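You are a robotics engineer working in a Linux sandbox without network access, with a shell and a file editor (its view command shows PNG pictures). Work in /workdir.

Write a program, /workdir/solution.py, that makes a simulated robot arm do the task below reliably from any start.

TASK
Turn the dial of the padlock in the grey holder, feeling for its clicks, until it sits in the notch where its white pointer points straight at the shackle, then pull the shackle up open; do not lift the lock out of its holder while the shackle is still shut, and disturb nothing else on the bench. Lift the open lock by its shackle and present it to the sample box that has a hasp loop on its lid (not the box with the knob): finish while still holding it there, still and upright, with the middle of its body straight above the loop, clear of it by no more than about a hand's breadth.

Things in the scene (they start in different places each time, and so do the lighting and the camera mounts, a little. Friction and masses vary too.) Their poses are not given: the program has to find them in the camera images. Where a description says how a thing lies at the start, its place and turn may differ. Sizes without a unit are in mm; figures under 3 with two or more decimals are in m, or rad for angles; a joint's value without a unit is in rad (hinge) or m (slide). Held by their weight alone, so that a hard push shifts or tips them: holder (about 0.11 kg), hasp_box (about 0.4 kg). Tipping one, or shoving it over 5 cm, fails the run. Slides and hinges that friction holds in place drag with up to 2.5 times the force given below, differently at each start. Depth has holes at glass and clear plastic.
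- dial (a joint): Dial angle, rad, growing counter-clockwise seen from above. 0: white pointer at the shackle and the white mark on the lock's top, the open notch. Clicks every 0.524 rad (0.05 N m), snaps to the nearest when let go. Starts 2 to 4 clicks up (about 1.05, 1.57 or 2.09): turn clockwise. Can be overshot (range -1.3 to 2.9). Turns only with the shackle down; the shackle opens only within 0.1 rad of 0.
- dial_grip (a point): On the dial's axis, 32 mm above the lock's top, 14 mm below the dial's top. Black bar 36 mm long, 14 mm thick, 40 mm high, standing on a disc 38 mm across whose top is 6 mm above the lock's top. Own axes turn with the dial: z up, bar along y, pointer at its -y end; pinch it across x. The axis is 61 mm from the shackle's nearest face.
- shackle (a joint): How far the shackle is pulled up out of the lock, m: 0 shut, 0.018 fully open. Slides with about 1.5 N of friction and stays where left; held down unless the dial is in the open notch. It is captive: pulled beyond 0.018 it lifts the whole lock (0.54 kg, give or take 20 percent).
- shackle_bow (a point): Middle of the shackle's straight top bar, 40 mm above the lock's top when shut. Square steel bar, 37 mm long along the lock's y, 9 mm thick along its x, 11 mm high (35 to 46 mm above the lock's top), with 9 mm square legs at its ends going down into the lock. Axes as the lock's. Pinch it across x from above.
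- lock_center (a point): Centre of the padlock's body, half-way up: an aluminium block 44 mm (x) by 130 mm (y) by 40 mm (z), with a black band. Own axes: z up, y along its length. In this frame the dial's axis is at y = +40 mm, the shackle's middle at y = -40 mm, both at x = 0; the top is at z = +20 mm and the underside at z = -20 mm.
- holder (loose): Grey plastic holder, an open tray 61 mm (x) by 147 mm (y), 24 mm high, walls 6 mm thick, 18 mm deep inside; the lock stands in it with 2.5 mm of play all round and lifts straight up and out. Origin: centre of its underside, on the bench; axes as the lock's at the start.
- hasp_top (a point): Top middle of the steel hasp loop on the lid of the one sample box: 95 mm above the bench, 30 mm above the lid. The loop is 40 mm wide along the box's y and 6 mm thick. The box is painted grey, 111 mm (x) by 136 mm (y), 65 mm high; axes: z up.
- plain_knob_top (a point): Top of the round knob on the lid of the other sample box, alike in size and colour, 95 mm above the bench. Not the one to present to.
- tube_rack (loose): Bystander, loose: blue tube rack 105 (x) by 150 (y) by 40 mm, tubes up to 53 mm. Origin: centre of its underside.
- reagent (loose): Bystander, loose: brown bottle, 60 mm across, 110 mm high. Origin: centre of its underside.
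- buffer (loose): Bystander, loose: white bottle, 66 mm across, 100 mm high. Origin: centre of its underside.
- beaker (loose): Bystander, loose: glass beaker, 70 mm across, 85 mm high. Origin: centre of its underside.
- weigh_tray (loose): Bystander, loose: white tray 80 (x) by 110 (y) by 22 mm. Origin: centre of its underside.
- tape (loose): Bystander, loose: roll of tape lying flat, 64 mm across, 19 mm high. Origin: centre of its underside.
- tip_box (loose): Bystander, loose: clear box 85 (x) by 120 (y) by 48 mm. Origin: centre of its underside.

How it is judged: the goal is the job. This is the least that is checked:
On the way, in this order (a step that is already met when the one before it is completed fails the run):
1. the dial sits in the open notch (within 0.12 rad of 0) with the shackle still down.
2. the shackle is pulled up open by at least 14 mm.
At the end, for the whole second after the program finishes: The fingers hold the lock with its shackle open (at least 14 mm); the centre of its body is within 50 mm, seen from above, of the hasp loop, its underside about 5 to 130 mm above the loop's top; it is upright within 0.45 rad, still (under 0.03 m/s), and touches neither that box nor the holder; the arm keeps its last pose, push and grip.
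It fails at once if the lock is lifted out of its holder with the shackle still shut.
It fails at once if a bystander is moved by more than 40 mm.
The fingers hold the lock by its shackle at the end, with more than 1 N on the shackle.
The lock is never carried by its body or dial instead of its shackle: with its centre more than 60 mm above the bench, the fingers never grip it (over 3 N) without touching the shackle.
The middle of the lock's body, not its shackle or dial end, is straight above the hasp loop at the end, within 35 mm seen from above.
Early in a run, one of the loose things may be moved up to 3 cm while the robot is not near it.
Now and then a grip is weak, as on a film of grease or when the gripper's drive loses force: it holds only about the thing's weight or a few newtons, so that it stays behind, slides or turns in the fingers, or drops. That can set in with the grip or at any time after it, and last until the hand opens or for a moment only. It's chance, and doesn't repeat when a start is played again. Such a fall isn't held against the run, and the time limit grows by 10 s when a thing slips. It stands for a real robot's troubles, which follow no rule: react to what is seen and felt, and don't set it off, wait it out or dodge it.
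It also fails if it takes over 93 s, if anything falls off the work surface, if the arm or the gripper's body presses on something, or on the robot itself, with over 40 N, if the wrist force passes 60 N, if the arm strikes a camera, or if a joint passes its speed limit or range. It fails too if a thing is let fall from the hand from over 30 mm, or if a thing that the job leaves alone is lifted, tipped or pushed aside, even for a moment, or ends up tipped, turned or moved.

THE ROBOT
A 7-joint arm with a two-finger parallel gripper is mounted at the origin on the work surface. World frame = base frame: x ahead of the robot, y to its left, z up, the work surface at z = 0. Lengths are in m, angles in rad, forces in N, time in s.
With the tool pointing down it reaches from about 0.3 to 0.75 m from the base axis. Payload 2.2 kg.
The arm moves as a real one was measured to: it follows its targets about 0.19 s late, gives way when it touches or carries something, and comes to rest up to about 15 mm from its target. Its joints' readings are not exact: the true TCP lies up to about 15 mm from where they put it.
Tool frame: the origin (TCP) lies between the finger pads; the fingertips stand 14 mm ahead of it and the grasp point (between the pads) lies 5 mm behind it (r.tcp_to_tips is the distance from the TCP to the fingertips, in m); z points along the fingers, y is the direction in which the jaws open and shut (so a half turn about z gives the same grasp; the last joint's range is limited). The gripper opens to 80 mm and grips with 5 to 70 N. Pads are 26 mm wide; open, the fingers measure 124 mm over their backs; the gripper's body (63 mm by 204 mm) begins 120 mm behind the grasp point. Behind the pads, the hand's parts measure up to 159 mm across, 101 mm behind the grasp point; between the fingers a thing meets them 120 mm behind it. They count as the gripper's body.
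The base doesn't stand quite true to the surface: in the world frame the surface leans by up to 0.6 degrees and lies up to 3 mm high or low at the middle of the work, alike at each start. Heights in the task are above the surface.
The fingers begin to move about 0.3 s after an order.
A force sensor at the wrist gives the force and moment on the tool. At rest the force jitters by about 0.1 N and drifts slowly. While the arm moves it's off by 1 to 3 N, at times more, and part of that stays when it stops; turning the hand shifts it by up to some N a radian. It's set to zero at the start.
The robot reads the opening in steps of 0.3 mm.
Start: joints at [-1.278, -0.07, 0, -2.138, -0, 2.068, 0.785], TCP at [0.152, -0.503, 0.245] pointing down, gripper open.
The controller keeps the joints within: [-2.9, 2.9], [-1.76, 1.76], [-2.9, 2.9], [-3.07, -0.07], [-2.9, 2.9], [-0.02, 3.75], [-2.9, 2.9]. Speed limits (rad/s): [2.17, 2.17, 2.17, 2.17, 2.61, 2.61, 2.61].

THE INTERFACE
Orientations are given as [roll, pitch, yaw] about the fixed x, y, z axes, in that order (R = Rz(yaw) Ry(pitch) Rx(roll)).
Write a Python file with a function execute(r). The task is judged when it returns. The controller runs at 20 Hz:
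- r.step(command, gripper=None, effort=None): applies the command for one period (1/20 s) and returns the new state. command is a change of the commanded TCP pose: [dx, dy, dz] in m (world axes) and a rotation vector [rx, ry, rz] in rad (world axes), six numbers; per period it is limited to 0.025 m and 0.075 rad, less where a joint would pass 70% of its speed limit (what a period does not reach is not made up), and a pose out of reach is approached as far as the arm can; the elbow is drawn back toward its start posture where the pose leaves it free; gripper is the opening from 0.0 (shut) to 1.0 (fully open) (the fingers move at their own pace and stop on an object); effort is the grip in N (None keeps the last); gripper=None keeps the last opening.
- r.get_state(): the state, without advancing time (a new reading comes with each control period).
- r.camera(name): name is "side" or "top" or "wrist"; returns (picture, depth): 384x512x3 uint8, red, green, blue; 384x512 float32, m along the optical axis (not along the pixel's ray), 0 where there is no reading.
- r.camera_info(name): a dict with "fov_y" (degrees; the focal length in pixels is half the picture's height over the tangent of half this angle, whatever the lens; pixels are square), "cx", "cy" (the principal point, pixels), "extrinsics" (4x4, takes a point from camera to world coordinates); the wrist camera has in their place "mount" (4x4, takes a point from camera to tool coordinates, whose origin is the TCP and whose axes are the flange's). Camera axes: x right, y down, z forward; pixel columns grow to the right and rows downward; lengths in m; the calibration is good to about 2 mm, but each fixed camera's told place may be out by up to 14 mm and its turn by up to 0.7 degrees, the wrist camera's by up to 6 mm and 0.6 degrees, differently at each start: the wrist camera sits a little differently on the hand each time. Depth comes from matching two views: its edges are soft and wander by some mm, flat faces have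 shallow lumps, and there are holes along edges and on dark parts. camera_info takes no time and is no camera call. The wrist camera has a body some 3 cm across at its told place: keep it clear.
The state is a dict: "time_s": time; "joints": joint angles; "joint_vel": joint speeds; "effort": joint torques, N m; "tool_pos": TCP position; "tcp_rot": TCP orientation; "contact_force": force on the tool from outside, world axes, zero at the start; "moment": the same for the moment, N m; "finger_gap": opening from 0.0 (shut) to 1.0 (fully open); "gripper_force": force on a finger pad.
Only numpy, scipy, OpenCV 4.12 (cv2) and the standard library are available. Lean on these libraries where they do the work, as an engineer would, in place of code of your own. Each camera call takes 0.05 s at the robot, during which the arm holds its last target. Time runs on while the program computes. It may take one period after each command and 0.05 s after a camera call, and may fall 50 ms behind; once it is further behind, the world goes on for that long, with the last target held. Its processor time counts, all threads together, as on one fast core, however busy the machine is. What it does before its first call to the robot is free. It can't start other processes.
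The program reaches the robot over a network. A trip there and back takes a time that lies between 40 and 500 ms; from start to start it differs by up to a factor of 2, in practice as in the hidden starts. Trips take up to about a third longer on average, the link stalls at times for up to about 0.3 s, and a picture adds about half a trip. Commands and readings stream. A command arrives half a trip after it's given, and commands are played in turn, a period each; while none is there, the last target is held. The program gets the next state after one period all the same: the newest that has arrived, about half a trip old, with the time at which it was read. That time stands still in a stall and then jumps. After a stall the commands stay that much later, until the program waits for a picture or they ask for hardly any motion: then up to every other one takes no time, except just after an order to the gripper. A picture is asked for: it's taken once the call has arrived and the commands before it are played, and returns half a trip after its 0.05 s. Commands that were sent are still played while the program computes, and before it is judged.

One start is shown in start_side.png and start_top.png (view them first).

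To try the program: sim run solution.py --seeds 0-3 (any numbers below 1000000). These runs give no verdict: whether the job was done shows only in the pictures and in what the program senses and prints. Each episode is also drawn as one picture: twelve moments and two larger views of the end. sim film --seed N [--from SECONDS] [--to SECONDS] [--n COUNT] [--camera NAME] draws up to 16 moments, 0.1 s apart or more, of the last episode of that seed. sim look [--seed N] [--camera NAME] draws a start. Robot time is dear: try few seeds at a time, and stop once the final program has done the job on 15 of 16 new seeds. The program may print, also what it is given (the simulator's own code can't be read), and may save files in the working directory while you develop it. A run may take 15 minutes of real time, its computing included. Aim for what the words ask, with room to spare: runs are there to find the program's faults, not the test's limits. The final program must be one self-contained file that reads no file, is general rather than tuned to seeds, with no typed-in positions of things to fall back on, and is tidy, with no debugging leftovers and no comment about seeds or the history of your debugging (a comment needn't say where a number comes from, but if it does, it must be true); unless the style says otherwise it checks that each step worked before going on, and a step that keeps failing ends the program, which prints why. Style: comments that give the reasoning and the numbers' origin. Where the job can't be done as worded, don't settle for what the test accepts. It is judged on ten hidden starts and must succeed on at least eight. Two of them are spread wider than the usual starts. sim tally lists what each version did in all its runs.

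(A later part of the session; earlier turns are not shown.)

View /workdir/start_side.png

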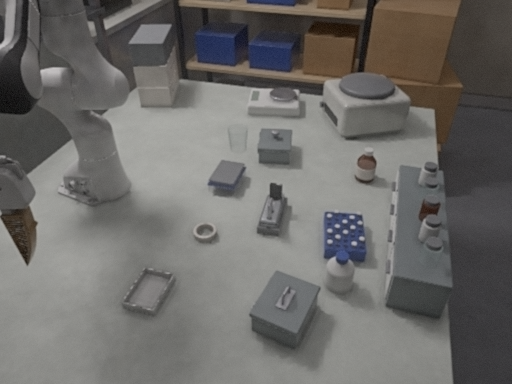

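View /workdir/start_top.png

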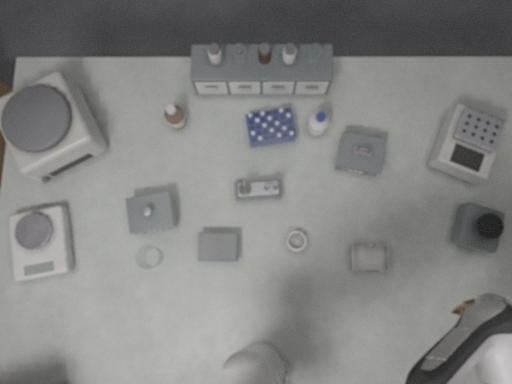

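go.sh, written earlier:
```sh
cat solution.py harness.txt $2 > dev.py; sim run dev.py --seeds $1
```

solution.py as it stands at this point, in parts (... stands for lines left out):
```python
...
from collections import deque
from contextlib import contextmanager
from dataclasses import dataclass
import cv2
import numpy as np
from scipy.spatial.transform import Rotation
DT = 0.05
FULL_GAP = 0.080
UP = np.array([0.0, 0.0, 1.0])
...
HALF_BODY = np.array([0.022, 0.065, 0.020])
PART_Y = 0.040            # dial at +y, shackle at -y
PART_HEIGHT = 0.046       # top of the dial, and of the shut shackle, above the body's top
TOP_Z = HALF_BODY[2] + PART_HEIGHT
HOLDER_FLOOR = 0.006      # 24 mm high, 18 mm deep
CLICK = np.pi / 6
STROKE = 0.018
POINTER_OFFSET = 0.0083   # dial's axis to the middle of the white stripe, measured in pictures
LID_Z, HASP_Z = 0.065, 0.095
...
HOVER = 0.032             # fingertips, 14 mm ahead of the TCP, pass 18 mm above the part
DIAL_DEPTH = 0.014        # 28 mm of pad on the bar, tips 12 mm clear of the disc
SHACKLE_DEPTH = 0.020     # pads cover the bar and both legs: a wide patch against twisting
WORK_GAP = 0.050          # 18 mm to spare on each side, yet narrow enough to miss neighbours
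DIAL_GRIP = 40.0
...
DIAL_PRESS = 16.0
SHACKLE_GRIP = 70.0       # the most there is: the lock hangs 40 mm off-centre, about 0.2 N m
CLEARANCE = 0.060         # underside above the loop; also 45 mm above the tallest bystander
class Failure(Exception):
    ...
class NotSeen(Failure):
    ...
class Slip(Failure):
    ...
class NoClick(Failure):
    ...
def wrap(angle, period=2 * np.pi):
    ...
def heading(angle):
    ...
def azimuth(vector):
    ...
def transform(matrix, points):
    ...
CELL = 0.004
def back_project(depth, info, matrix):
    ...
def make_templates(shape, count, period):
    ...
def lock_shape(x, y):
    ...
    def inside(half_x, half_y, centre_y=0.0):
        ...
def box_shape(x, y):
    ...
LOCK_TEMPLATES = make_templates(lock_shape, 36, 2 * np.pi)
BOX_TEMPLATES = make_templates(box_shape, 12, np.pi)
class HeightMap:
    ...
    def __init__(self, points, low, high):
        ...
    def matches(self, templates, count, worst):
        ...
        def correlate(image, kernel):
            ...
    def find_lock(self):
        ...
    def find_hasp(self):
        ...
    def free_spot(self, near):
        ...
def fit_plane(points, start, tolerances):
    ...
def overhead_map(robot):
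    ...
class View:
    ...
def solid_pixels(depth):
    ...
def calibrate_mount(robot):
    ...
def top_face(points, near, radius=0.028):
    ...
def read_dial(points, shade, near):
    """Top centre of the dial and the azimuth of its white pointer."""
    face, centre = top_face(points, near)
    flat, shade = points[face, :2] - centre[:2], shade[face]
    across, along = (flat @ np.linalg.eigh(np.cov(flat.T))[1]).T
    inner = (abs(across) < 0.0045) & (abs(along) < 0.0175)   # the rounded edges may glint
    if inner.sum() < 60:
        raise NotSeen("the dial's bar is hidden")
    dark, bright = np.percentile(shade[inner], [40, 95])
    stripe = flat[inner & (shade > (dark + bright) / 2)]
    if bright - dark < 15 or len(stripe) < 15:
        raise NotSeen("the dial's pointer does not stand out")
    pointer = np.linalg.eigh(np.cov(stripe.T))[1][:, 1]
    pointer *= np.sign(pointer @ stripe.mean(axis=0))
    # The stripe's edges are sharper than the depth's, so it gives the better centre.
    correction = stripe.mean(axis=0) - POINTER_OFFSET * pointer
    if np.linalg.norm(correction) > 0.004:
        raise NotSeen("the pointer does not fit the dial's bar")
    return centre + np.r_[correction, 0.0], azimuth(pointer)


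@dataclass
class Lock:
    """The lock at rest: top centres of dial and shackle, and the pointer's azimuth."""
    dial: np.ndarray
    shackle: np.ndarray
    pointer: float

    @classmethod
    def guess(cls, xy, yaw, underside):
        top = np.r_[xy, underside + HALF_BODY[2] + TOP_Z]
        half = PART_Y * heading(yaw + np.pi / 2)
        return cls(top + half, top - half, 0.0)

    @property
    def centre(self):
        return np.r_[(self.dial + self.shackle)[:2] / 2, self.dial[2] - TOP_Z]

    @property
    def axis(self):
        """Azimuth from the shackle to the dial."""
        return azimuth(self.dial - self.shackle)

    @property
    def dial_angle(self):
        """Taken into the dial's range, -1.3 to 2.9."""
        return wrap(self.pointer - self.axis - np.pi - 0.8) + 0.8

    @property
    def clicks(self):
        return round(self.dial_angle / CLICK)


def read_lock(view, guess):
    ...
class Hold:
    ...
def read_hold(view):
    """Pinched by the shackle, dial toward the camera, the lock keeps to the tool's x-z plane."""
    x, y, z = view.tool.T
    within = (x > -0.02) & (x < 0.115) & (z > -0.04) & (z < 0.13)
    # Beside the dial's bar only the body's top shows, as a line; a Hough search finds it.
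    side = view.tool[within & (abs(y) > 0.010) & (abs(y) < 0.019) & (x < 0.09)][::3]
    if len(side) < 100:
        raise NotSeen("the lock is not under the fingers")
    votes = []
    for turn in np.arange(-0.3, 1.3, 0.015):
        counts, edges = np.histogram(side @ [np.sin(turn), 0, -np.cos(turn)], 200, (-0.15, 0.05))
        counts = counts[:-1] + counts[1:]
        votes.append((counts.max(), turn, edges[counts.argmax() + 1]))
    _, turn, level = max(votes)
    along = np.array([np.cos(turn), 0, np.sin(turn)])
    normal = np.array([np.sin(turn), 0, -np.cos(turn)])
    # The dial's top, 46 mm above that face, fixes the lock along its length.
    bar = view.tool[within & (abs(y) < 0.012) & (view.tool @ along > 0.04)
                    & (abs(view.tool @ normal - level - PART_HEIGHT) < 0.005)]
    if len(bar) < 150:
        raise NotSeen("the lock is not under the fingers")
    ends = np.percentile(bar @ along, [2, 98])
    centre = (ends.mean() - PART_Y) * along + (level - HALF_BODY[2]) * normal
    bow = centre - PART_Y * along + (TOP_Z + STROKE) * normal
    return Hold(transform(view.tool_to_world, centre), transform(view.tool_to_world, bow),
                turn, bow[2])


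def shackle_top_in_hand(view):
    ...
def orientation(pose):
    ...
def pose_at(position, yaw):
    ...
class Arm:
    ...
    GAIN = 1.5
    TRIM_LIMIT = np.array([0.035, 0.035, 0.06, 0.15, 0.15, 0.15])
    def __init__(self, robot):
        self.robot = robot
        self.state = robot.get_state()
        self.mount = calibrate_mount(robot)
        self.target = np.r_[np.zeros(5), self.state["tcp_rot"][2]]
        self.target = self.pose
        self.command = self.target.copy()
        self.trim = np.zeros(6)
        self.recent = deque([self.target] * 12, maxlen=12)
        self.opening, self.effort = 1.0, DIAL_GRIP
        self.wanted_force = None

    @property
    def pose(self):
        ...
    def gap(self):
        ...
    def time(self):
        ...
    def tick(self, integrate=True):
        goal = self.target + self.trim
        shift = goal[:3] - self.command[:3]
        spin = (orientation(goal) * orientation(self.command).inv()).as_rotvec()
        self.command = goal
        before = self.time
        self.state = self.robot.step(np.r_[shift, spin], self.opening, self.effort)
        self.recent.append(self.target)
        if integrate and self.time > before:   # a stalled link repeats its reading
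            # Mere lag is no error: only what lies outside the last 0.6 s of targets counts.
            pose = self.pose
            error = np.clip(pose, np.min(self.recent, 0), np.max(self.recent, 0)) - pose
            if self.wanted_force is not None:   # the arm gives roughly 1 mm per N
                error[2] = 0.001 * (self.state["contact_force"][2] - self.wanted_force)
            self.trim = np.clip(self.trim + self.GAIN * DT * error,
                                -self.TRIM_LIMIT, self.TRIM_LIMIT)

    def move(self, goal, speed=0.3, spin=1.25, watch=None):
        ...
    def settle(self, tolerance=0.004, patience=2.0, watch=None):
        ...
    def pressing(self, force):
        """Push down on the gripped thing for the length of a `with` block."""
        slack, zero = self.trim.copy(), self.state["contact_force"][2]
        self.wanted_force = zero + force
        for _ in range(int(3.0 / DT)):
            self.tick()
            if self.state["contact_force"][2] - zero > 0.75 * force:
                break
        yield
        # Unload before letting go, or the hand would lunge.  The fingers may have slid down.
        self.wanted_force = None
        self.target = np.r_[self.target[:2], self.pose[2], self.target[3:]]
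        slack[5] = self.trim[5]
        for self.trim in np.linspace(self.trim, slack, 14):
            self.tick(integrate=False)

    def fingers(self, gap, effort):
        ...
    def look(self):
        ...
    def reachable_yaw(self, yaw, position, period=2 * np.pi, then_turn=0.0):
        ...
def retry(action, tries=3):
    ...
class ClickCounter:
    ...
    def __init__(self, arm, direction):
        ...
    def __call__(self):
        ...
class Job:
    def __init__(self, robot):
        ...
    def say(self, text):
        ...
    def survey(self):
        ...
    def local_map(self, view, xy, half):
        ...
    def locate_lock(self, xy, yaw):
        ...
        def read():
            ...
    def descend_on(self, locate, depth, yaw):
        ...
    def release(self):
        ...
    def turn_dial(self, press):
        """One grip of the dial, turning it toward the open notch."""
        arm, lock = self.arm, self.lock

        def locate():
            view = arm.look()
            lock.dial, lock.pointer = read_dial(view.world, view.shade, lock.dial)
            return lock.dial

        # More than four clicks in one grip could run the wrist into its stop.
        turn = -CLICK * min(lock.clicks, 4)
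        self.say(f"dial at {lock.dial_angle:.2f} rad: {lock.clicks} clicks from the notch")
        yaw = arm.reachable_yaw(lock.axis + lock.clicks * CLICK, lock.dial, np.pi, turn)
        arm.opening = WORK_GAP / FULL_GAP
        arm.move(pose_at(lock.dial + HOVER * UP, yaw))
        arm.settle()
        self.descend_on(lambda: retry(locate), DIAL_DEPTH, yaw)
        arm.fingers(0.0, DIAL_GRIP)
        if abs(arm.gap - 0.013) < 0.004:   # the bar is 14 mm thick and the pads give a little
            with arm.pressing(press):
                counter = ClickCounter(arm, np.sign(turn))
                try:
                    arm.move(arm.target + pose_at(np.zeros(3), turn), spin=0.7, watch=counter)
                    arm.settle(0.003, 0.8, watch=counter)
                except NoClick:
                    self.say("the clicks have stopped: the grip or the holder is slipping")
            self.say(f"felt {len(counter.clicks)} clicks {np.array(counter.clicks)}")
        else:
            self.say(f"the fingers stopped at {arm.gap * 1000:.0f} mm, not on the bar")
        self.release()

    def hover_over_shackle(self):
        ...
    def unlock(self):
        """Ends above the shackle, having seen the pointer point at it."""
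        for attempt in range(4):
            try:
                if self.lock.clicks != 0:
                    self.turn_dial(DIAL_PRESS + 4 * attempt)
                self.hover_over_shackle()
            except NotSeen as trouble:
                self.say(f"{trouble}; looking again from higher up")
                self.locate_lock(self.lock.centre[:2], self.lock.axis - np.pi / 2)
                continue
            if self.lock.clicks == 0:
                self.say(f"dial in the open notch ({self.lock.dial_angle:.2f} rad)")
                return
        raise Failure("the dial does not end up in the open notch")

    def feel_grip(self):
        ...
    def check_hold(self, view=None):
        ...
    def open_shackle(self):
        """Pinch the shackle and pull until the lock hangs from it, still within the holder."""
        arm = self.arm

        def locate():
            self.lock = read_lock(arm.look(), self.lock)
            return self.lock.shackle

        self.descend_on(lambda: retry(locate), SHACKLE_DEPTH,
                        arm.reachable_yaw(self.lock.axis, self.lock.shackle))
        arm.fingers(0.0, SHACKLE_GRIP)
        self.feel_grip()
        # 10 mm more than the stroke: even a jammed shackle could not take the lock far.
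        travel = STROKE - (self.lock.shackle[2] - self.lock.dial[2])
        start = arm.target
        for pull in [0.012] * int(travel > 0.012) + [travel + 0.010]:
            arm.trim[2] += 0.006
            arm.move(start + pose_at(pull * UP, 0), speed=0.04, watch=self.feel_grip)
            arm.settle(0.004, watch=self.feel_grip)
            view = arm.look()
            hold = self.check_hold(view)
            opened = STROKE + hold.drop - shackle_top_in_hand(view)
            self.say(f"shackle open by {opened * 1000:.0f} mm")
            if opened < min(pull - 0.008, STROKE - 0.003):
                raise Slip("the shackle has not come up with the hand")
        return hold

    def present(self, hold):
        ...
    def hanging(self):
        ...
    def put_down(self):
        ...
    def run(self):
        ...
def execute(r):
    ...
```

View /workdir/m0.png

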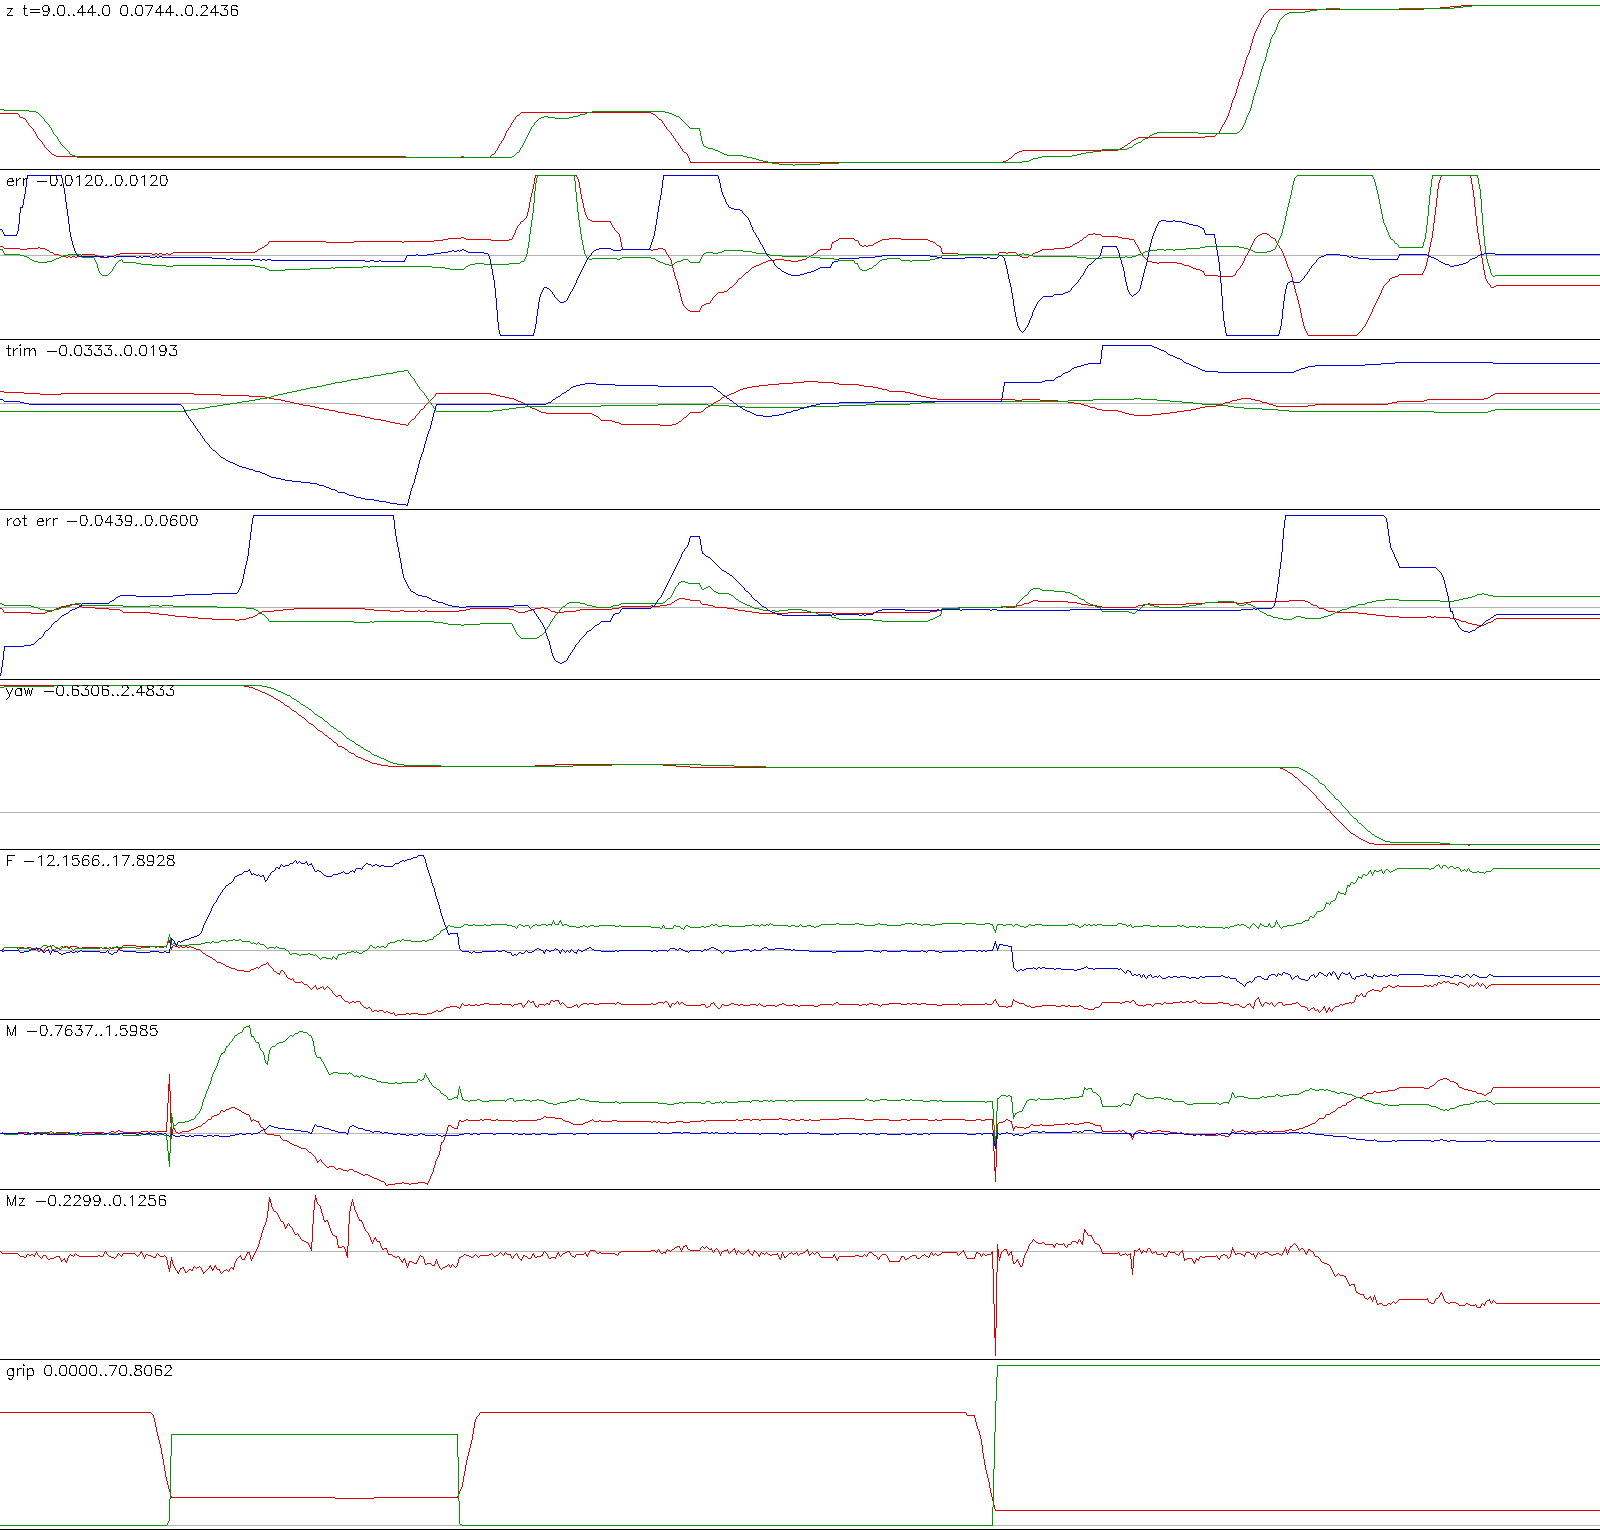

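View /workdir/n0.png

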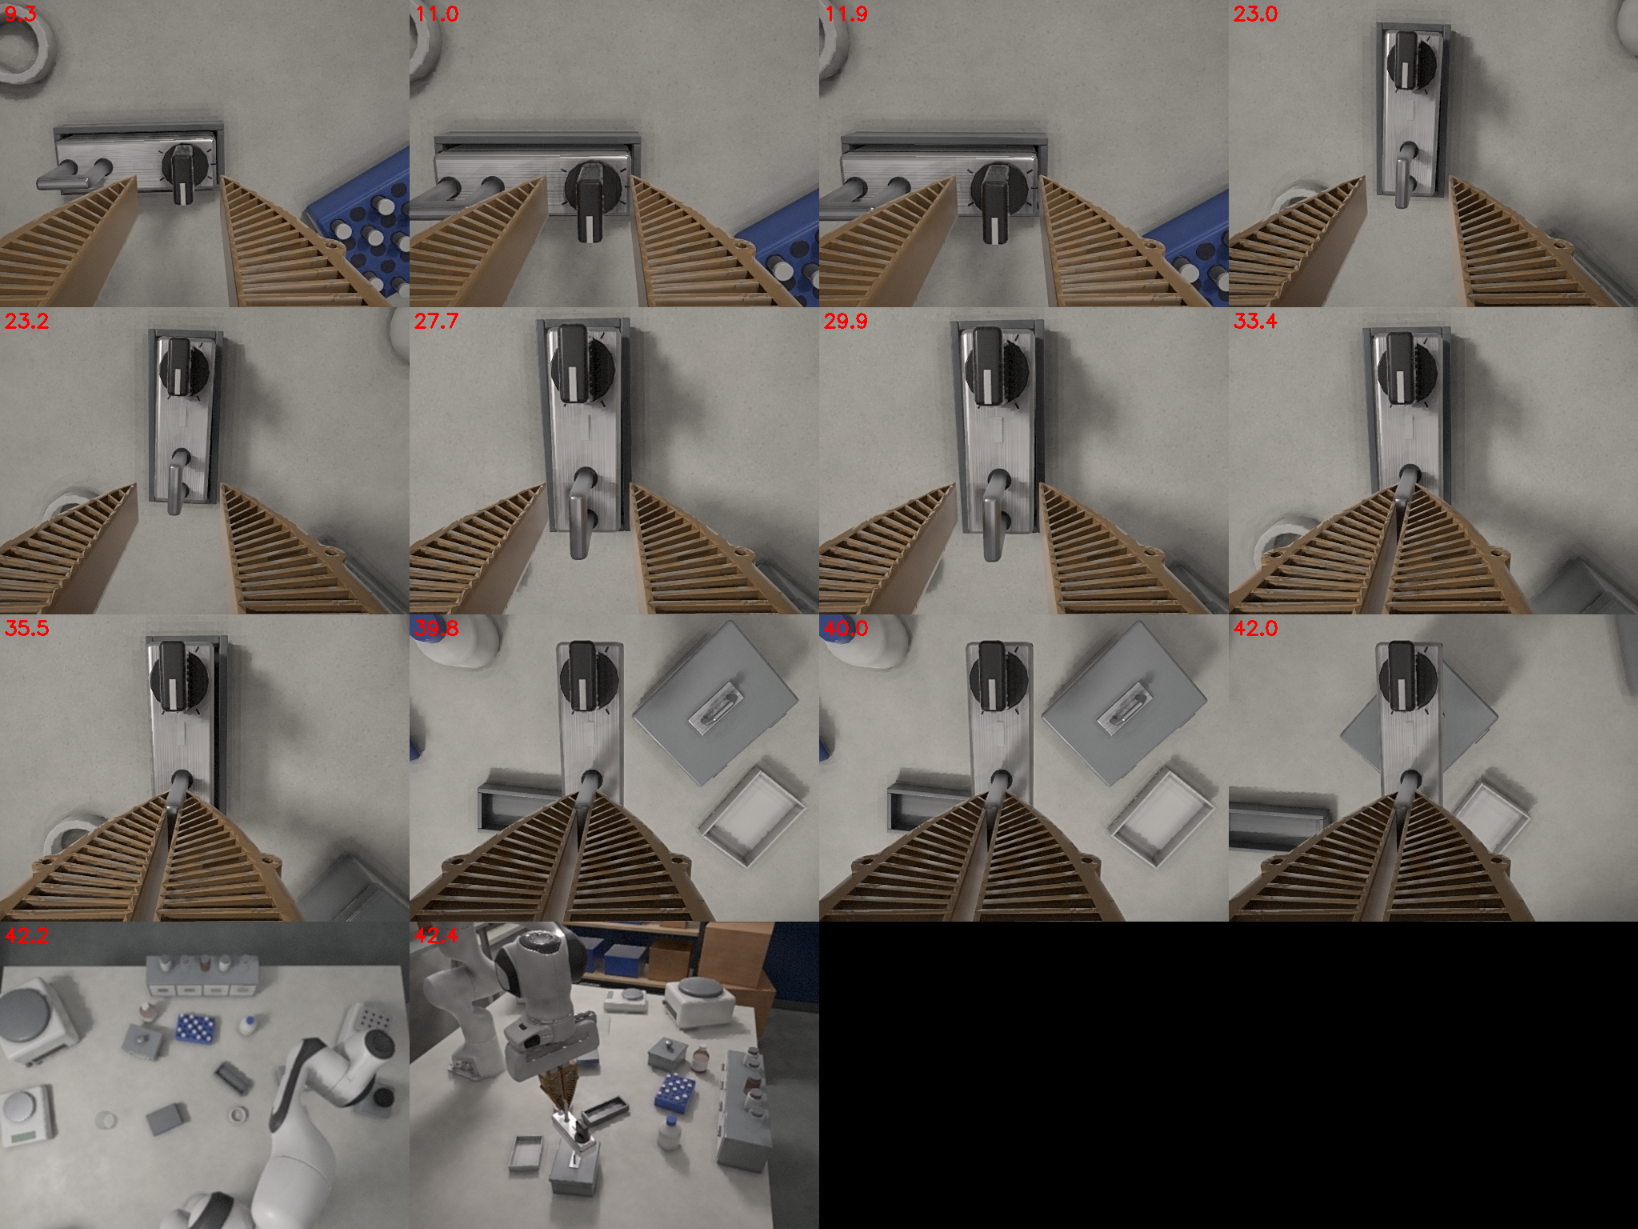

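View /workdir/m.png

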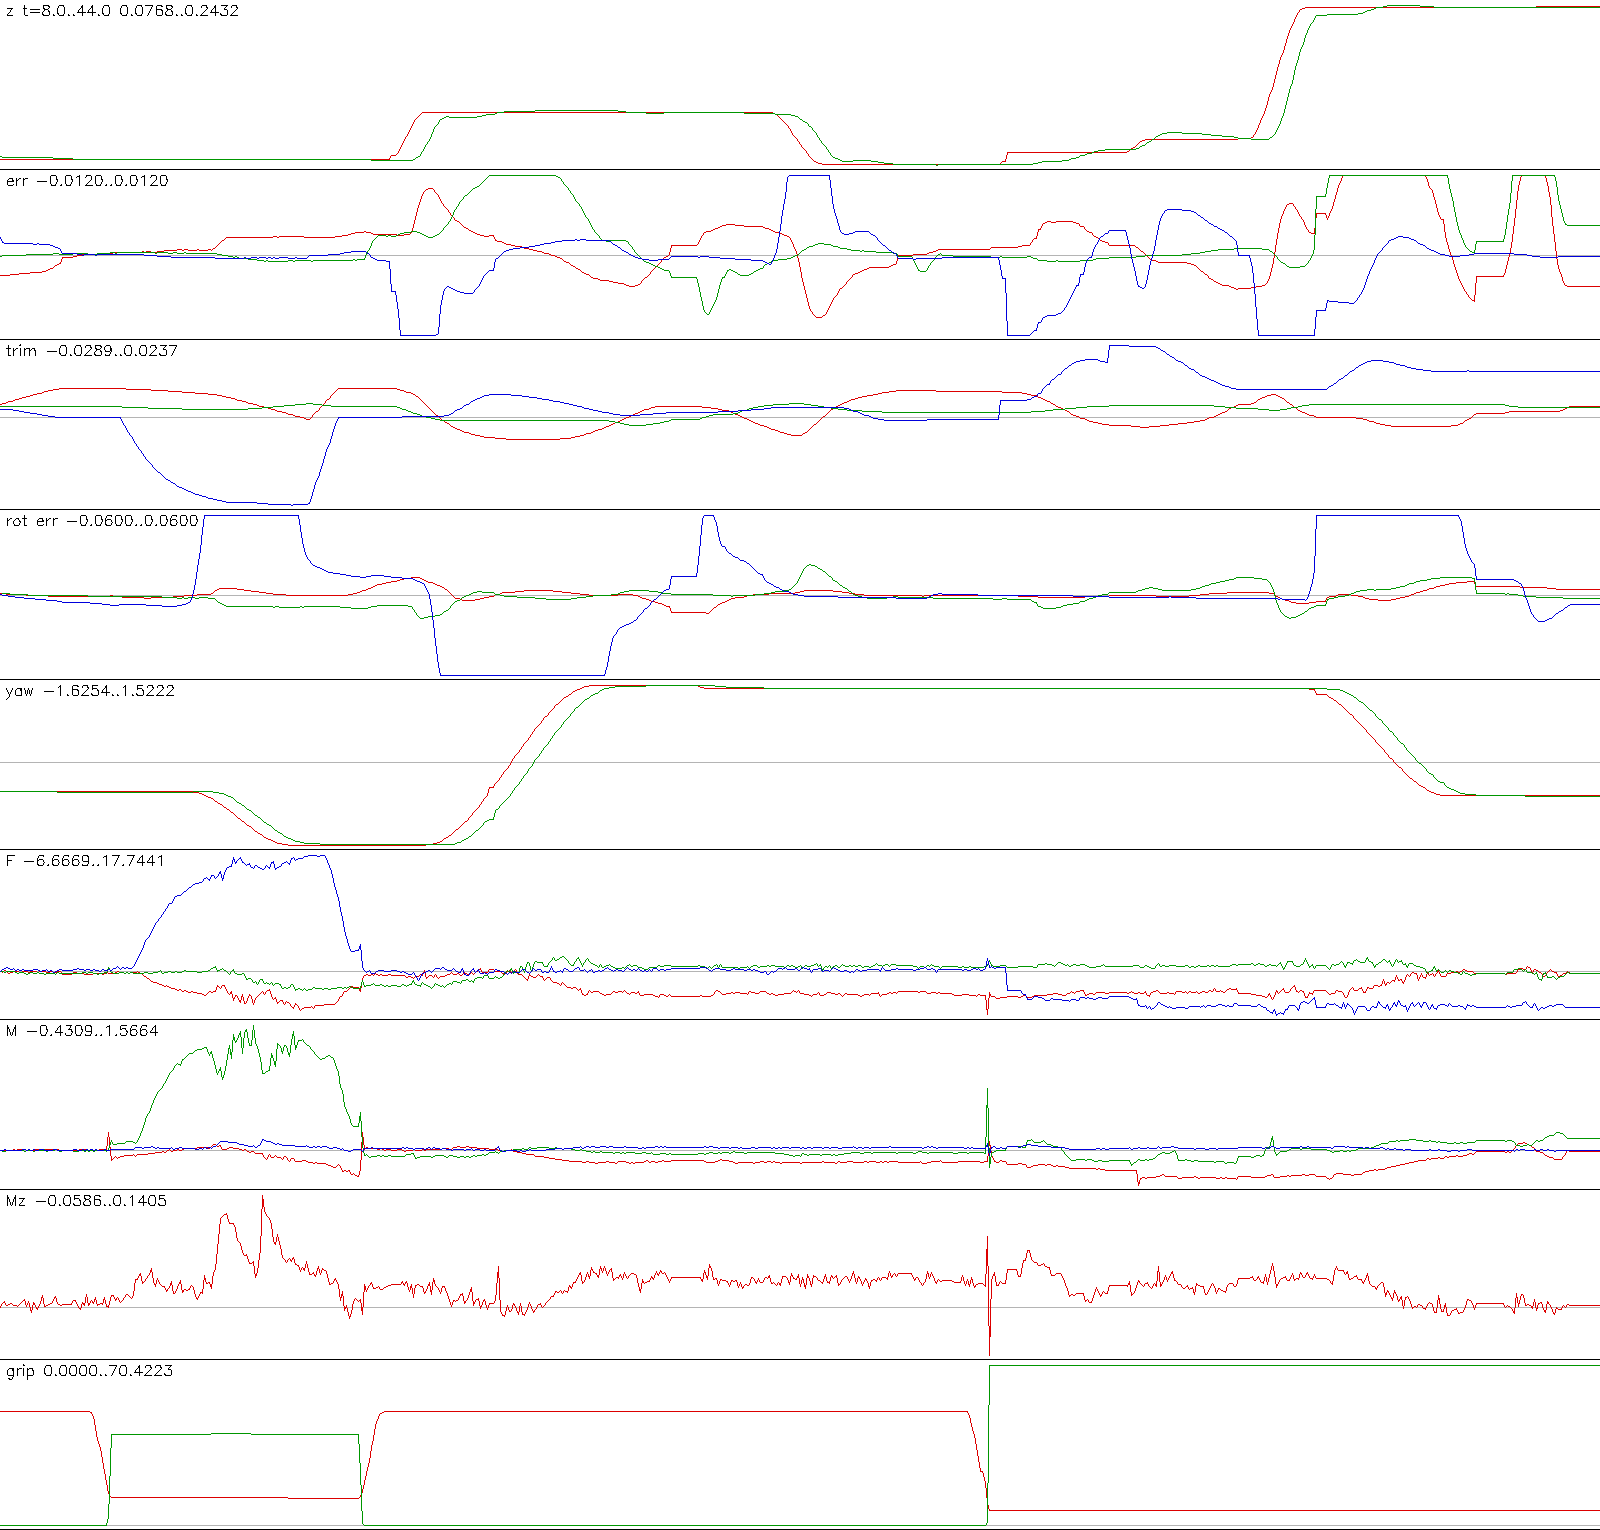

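```bash
cd /workdir; python3 - <<'E'
s=open('solution.py').read()
def rep(a,b,n=1):
    global s
    assert s.count(a)>=1,a
    s=s.replace(a,b)
rep('''            if self.wanted_force is not None:   # the arm gives roughly 1 mm per N
                error[2] = 0.001 * (self.state["contact_force"][2] - self.wanted_force)
''','''            if self.wanted_force is not None:
                error[:3] = self.give * (self.state["contact_force"] - self.wanted_force)
''')
rep("        self.wanted_force = None\n\n    @prop","        self.wanted_force = self.give = None\n\n    @prop")
a=s.index('        slack, zero =');b=s.index('        # Unload before')
s=s[:a]+'''        slack, zero = self.trim.copy(), self.state["contact_force"]
        # A push downward also shoves sideways, unless all three forces are regulated.
        self.wanted_force = zero + force * UP
        self.give = np.array([0.0015, 0.0015, 0.001])   # m/N, about what the arm yields
        for _ in range(int(3.0 / DT)):
            self.tick()
            if self.state["contact_force"][2] - zero[2] > 0.75 * force:
                break
        self.give[:2] = 0   # once the hand turns, the sideways readings lose their zero
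        yield
'''+s[b:]
rep('''    _, turn, level = max(votes)
''','''    _, turn, level = max(votes)
    face = side[abs(side @ [np.sin(turn), 0, -np.cos(turn)] - level) < 0.002]
    run, fall = np.linalg.eigh(np.cov(face[:, ::2].T))[1][:, 1]
    turn = wrap(np.arctan2(fall, run), np.pi)
    level = face.mean(axis=0) @ [np.sin(turn), 0, -np.cos(turn)]
''')
rep('''            self.lock = read_lock(arm.look(), self.lock)
            return self.lock.shackle
''','''            return top_face(arm.look().world, self.lock.shackle)[1]
''')
rep("STROKE - 0.003):","STROKE - 0.004):")
rep('''            arm.trim[2] += 0.006
''','')
rep('''        start = arm.target
        for pull''','''        start = arm.target
        arm.trim[2] += 0.010   # about the sag under the lock's weight
        for pull''')
open('solution.py','w').write(s)
E
cat > fault.tmpl <<'E'
def FAULT(s,arm,g,e):
    st=s.__dict__.setdefault('f',{'t0':None,'done':False})
    if st['done']: return g,e
    if st['t0'] is None and g==0 and e==70 and TRIGGER: st['t0']=arm.time
    if st['t0'] is None or arm.time<st['t0']+DELAY: return g,e
    if g>0 or arm.time>st['t0']+DELAY+LENGTH: st['done']=True; return g,e
    if 'said' not in st: st['said']=print('FAULT at',arm.time)
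    return ACTION
_step=Spy.step
def step2(s,c,g=None,e=None):
    global _arm
    arm=sys._getframe(1).f_locals['self']
    g2,e2=FAULT(s,arm,g,e); st=dict(s.r.step(c,g2,e2))
    if st['gripper_force']>1 and e==70: st['gripper_force']=70.
    s.log.append((st,arm.target.copy(),arm.trim.copy(),arm.pose,g,e)); return st
Spy.step=step2
E
mk(){ sed "s/TRIGGER/$2/;s/DELAY/$3/g;s/LENGTH/$4/;s/ACTION/$5/" fault.tmpl > $1; }
mk f1.txt True 0 99 g,5; mk f2.txt 'arm.target[2]>0.2' 1.0 99 g,5; mk f3.txt 'arm.target[2]>0.2' 1.0 0.6 g,5; mk f4.txt 'arm.target[2]>0.2' 1.5 0.5 0.2,5
sh go.sh 4 f1.txt;  sh go.sh 5 f2.txt; sh go.sh 6 f3.txt
```

```text
seed 4: ran (44.85 s, 0.52 s of it while the program computed)
  peaks (forces smoothed over 0.04 s; joint_speed as a share of its limit): {'wrist_N': 17.04, 'joint_speed': 0.46}
  printed:
    [  5.1 s] lock [0.584  0.0671 0.0303] shift [ 0.014  -0.0129] bench 0.0026791003491071497
    [  5.1 s] dial at 2.09 rad: 4 clicks from the notch
    [ 23.2 s] felt 4 clicks [0.0095 0.5381 1.0777 1.6083]
    [ 27.1 s] dial in the open notch (-0.01 rad)
    FAULT at 31.5167
    [ 34.9 s] hold turn 0.021 drop -0.0266 centre [0.5823 0.07   0.0298]
    [ 34.9 s] shackle open by 11 mm
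    [ 36.2 s] hold turn 0.038 drop -0.0208 centre [0.5772 0.0682 0.0351]
    [ 36.2 s] shackle open by 17 mm
    [ 40.9 s] hold turn 0.039 drop -0.0207 centre [0.5914 0.2039 0.1793]
    [ 41.1 s] hasp [0.5637 0.282 ] [ 0.0163 -0.0143]
    [ 42.9 s] hold turn 0.038 drop -0.0206 centre [0.5633 0.2806 0.1776]
    [ 42.9 s] presenting the lock, 1 mm off centre
    log 21782646
seed 4 drawn, picture: /workdir/pics/film_16_4.png
1 run
seed 5: ran (67.9 s, 0.61 s of it while the program computed)
  peaks (forces smoothed over 0.04 s; joint_speed as a share of its limit): {'wrist_N': 18.1, 'joint_speed': 0.5}
  printed:
    [  4.7 s] lock [0.5047 0.0915 0.0298] shift [ 0.0067 -0.0125] bench 0.0022405678622391054
    [  4.7 s] dial at 1.04 rad: 2 clicks from the notch
    [ 17.6 s] felt 2 clicks [0.0193 0.5852]
    [ 24.1 s] dial in the open notch (0.05 rad)
    [ 31.4 s] hold turn 0.019 drop -0.0256 centre [0.5046 0.0965 0.0295]
    [ 31.4 s] shackle open by 12 mm
    [ 32.6 s] hold turn 0.020 drop -0.0200 centre [0.5009 0.0963 0.0358]
    [ 32.6 s] shackle open by 18 mm
    FAULT at 34.5417
    [ 36.7 s] hold turn 0.249 drop -0.0185 centre [0.6514 0.1749 0.1699]
    [ 36.7 s] the lock has turned 0.25 rad in the fingers; taking a fresh grip
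    [ 37.1 s] setting the lock down at [ 0.57 -0.09]
    [ 49.7 s] dial in the open notch (0.04 rad)
    [ 58.9 s] hold turn 0.009 drop -0.0198 centre [ 0.5715 -0.0965  0.0355]
    [ 58.9 s] shackle open by 18 mm
    [ 63.9 s] hold turn 0.006 drop -0.0197 centre [0.6732 0.1791 0.1778]
    [ 64.1 s] hasp [0.6099 0.2786] [-0.0253  0.0037]
    [ 66.1 s] hold turn 0.008 drop -0.0198 centre [0.6142 0.2752 0.1783]
    [ 66.1 s] presenting the lock, 6 mm off centre
    log 21792060
seed 5 drawn, picture: /workdir/pics/film_17_5.png
1 run
seed 6: ran (67.36 s, 0.69 s of it while the program computed)
  peaks (forces smoothed over 0.04 s; joint_speed as a share of its limit): {'wrist_N': 18.29, 'joint_speed': 0.48}
  printed:
    [  5.6 s] lock [ 0.6565 -0.1193  0.0314] shift [ 0.0065 -0.0113] bench 0.0044512898208621116
    [  5.6 s] dial at 1.83 rad: 4 clicks from the notch
    [ 19.8 s] felt 4 clicks [0.005  0.5813 1.088  1.6426]
    [ 26.7 s] dial in the open notch (-0.00 rad)
    [ 34.8 s] hold turn 0.029 drop -0.0267 centre [ 0.6578 -0.1163  0.0317]
    [ 34.8 s] shackle open by 11 mm
    [ 36.0 s] hold turn 0.030 drop -0.0200 centre [ 0.6571 -0.1167  0.0385]
    [ 36.0 s] shackle open by 17 mm
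    FAULT at 37.775
    [ 39.5 s] hold turn 0.185 drop -0.0193 centre [0.6218 0.0552 0.1731]
    [ 39.5 s] the lock has turned 0.19 rad in the fingers; taking a fresh grip
    [ 39.9 s] setting the lock down at [ 0.54 -0.02]
    [ 51.3 s] dial in the open notch (0.03 rad)
    [ 60.3 s] hold turn 0.001 drop -0.0201 centre [ 0.5381 -0.0213  0.0354]
    [ 60.3 s] shackle open by 18 mm
    [ 63.6 s] hold turn -0.000 drop -0.0201 centre [0.636  0.0602 0.176 ]
    [ 63.8 s] hasp [0.639  0.1443] [ 0.0221 -0.0092]
    [ 65.5 s] hold turn 0.000 drop -0.0200 centre [0.64   0.1477 0.1788]
    [ 65.5 s] presenting the lock, 4 mm off centre
    log 21800865
seed 6 drawn, picture: /workdir/pics/film_18_6.png
1 run
```

```bash
cd /workdir; cat > rep.py <<'E'
import pickle,sys
from solution import *
np.set_printoptions(precision=4,suppress=True,linewidth=200)
class F:
    tcp_to_tips=.014
    def __init__(s,pics):s.pics=pics;s.i=0
    def camera(s,n):return s.pics[s.i][1]
    def camera_info(s,n):return s.pics[s.i][3]
    def get_state(s):return s.pics[s.i][2]
def load(tag):
    log,pics=pickle.load(open('data/r_%s.pkl'%tag,'rb'));r=F(pics);return r,Arm(r),log
E
cat > v9.py <<'E'
from rep import *
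r,arm,log=load('21800865');r.i=2;v=arm.look()
l=read_lock(v,Lock.guess(np.array([.6565,-.1193]),-.5,.0114));print(l,l.axis)
face,c=top_face(v.world,l.dial);Q=(v.world[face]-c)[:,:2];sh=v.shade[face]
I=np.zeros((600,600,3),'u1')
for q,s in zip(Q,sh):cv2.circle(I,(int(300+q[0]*12000),int(300-q[1]*12000)),4,(int(s),)*2+(int(s)+30,),-1)
im,dp=r.pics[2][1]
cv2.imwrite('m.png',np.hstack([I,cv2.resize(im[90:240,160:310,::-1],None,fx=4,fy=4,interpolation=0),cv2.resize(cv2.cvtColor(np.clip((dp[90:240,160:310]-.25)*2000,0,255).astype('u1'),8),None,fx=4,fy=4,interpolation=0)]))
E
python3 v9.py
```

View /workdir/m.png

View /workdir/pics/film_18_6.png

```text
Lock(dial=array([ 0.673 , -0.0828,  0.0974]), shackle=array([ 0.64  , -0.1557,  0.0991]), pointer=np.float64(-0.16295895269249225)) 1.145655545194329
```

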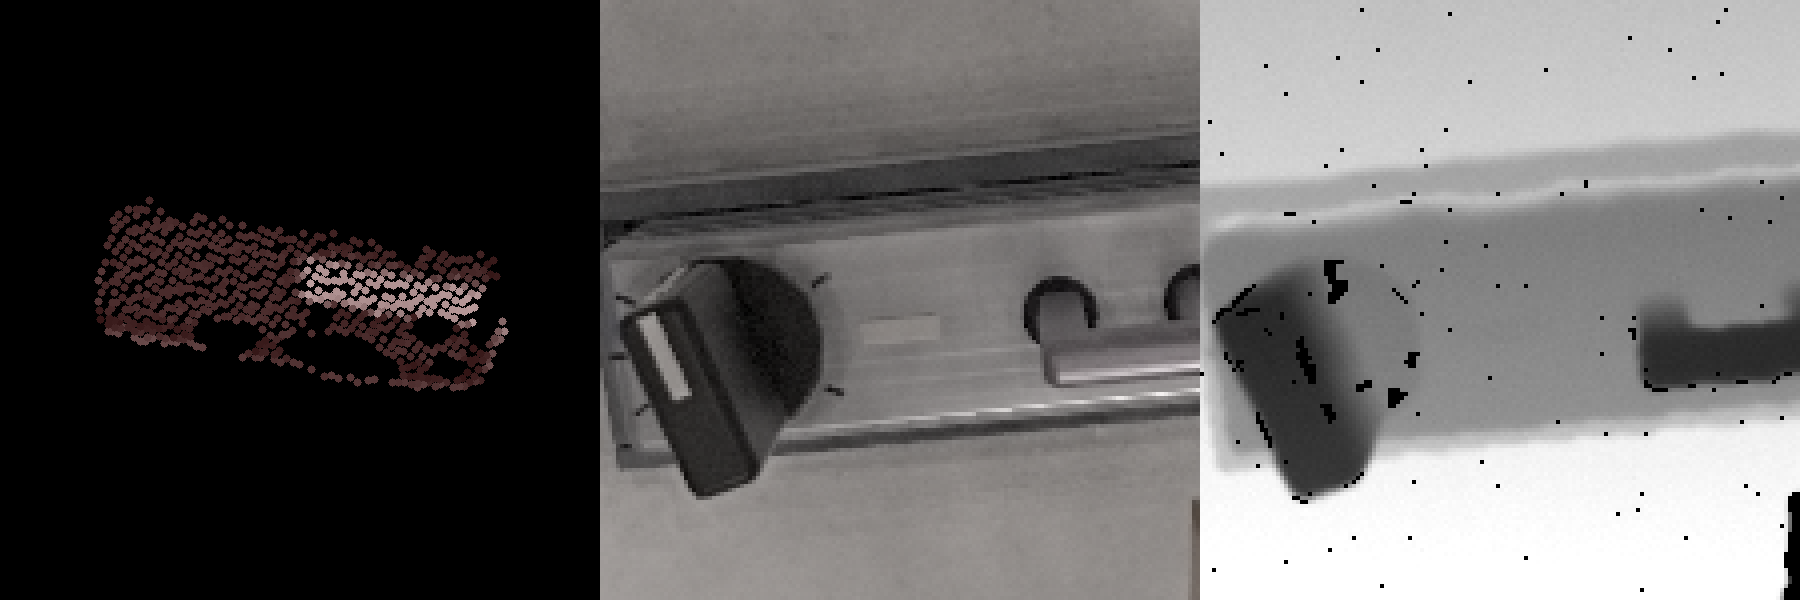

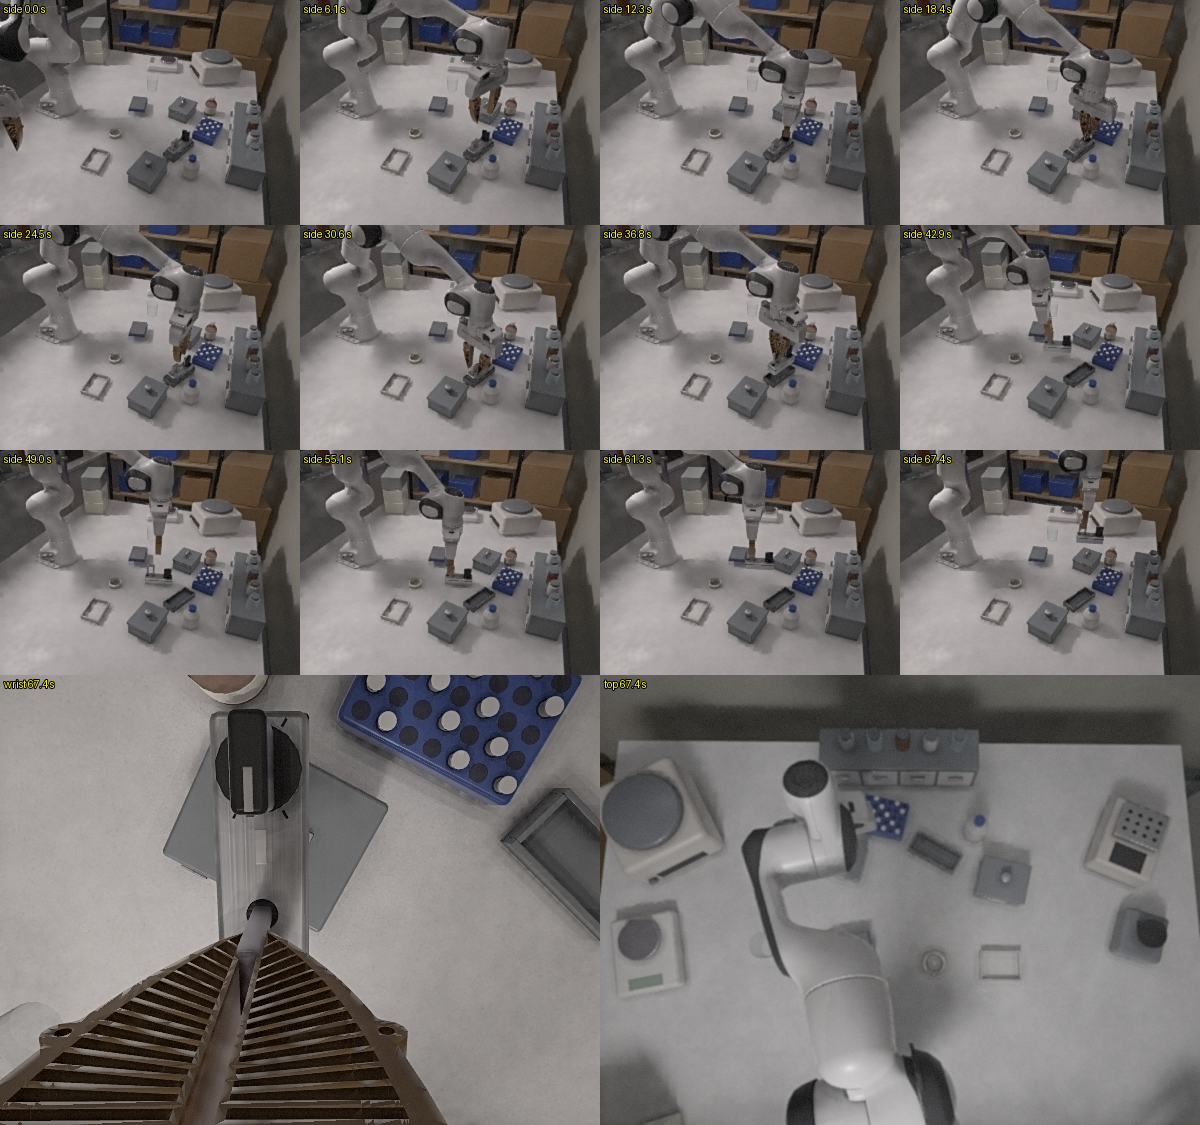

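```bash
cd /workdir; python3 - <<'E'
s=open('solution.py').read()
def rep(a,b,n=1):
    global s
    assert s.count(a)>=1,a
    s=s.replace(a,b)
rep('''    def clicks(self):
        return round(self.dial_angle / CLICK)
''','''    def in_notch(self):
        return abs(self.dial_angle) < 0.1
''')
rep('''        # More than four clicks in one grip could run the wrist into its stop.
        turn = -CLICK * min(lock.clicks, 4)
        self.say(f"dial at {lock.dial_angle:.2f} rad: {lock.clicks} clicks from the notch")
        yaw = arm.reachable_yaw(lock.axis + lock.clicks * CLICK, lock.dial, np.pi, turn)
''','''        # Much more than four clicks in one grip could run the wrist into its stop.
        turn = -lock.dial_angle if lock.dial_angle < 4.3 * CLICK else 2 * CLICK - lock.dial_angle
        self.say(f"dial at {lock.dial_angle:.2f} rad")
        yaw = arm.reachable_yaw(lock.pointer, lock.dial, np.pi, turn)
''')
rep("if self.lock.clicks != 0:","if not self.lock.in_notch:")
rep("if self.lock.clicks == 0:","if self.lock.in_notch:")
open('solution.py','w').write(s)
E
sh go.sh 7-9 f4.txt
```

```text
seed 7: ran (64.29 s, 0.71 s of it while the program computed)
  peaks (forces smoothed over 0.04 s; joint_speed as a share of its limit): {'wrist_N': 18.72, 'joint_speed': 0.5}
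  printed:
    [  5.2 s] lock [ 0.5073 -0.0397  0.0307] shift [ 0.0053 -0.0077] bench 0.00324354220816174
    [  5.2 s] dial at 2.10 rad
    [ 21.2 s] felt 4 clicks [0.0301 0.59   1.0959 1.6507]
    [ 27.4 s] dial in the open notch (0.00 rad)
    [ 34.9 s] hold turn 0.028 drop -0.0260 centre [ 0.5115 -0.0343  0.0306]
    [ 34.9 s] shackle open by 12 mm
    [ 36.1 s] hold turn 0.027 drop -0.0208 centre [ 0.5089 -0.0337  0.0377]
    [ 36.1 s] shackle open by 17 mm
    FAULT at 38.4167
    [ 38.9 s] the grip has lost its force; taking a fresh grip
    [ 46.7 s] dial in the open notch (-0.03 rad)
    [ 54.2 s] hold turn 0.011 drop -0.0260 centre [0.543  0.1949 0.0244]
    [ 54.2 s] shackle open by 12 mm
    [ 55.6 s] hold turn 0.011 drop -0.0205 centre [0.5393 0.1935 0.0324]
    [ 55.6 s] shackle open by 18 mm
    [ 58.8 s] hold turn 0.016 drop -0.0206 centre [0.5748 0.2981 0.1793]
    [ 59.0 s] hasp [0.5179 0.37  ] [-0.0056 -0.011 ]
    [ 62.4 s] hold turn 0.010 drop -0.0204 centre [0.5159 0.3657 0.1804]
    [ 62.4 s] presenting the lock, 5 mm off centre
    log 21813251
seed 8: ran (45.68 s, 0.82 s of it while the program computed)
  peaks (forces smoothed over 0.04 s; joint_speed as a share of its limit): {'wrist_N': 18.78, 'joint_speed': 0.5}
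  printed:
    [  5.3 s] lock [0.5478 0.1053 0.0296] shift [ 0.0058 -0.0067] bench 0.004223355255817102
    [  5.3 s] dial at 1.12 rad
    [ 18.6 s] felt 2 clicks [0.0113 0.6124]
    [ 25.2 s] dial in the open notch (-0.01 rad)
    [ 32.1 s] hold turn 0.022 drop -0.0289 centre [0.5517 0.1108 0.03  ]
    [ 32.1 s] shackle open by 10 mm
    [ 34.5 s] hold turn 0.024 drop -0.0208 centre [0.5479 0.1105 0.0385]
    [ 34.5 s] shackle open by 18 mm
    FAULT at 36.8833
    [ 37.4 s] the grip has lost its force; taking a fresh grip
    Stopped: the dial or the shackle is not where it was expected
    log 21811055
seed 9: ran (42.81 s, 0.96 s of it while the program computed)
  peaks (forces smoothed over 0.04 s; joint_speed as a share of its limit): {'wrist_N': 17.9, 'joint_speed': 0.48}
  printed:
    [  5.6 s] lock [0.6326 0.0014 0.0304] shift [-0.0094 -0.0146] bench 0.001963679781902518
    [  5.6 s] dial at 1.05 rad
    [ 17.1 s] felt 2 clicks [0.0127 0.5679]
    [ 23.7 s] dial in the open notch (-0.01 rad)
    [ 30.0 s] hold turn 0.025 drop -0.0249 centre [0.6357 0.0002 0.0312]
    [ 30.0 s] shackle open by 13 mm
    [ 31.2 s] hold turn 0.026 drop -0.0197 centre [0.6298 0.0005 0.0359]
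    [ 31.2 s] shackle open by 18 mm
    FAULT at 33.55
    [ 34.0 s] the grip has lost its force; taking a fresh grip
    Stopped: the dial or the shackle is not where it was expected
    log 21810586
seed 7 drawn, picture: /workdir/pics/film_21_7.png
seed 8 drawn, picture: /workdir/pics/film_21_8.png
seed 9 drawn, picture: /workdir/pics/film_21_9.png
3 run
```

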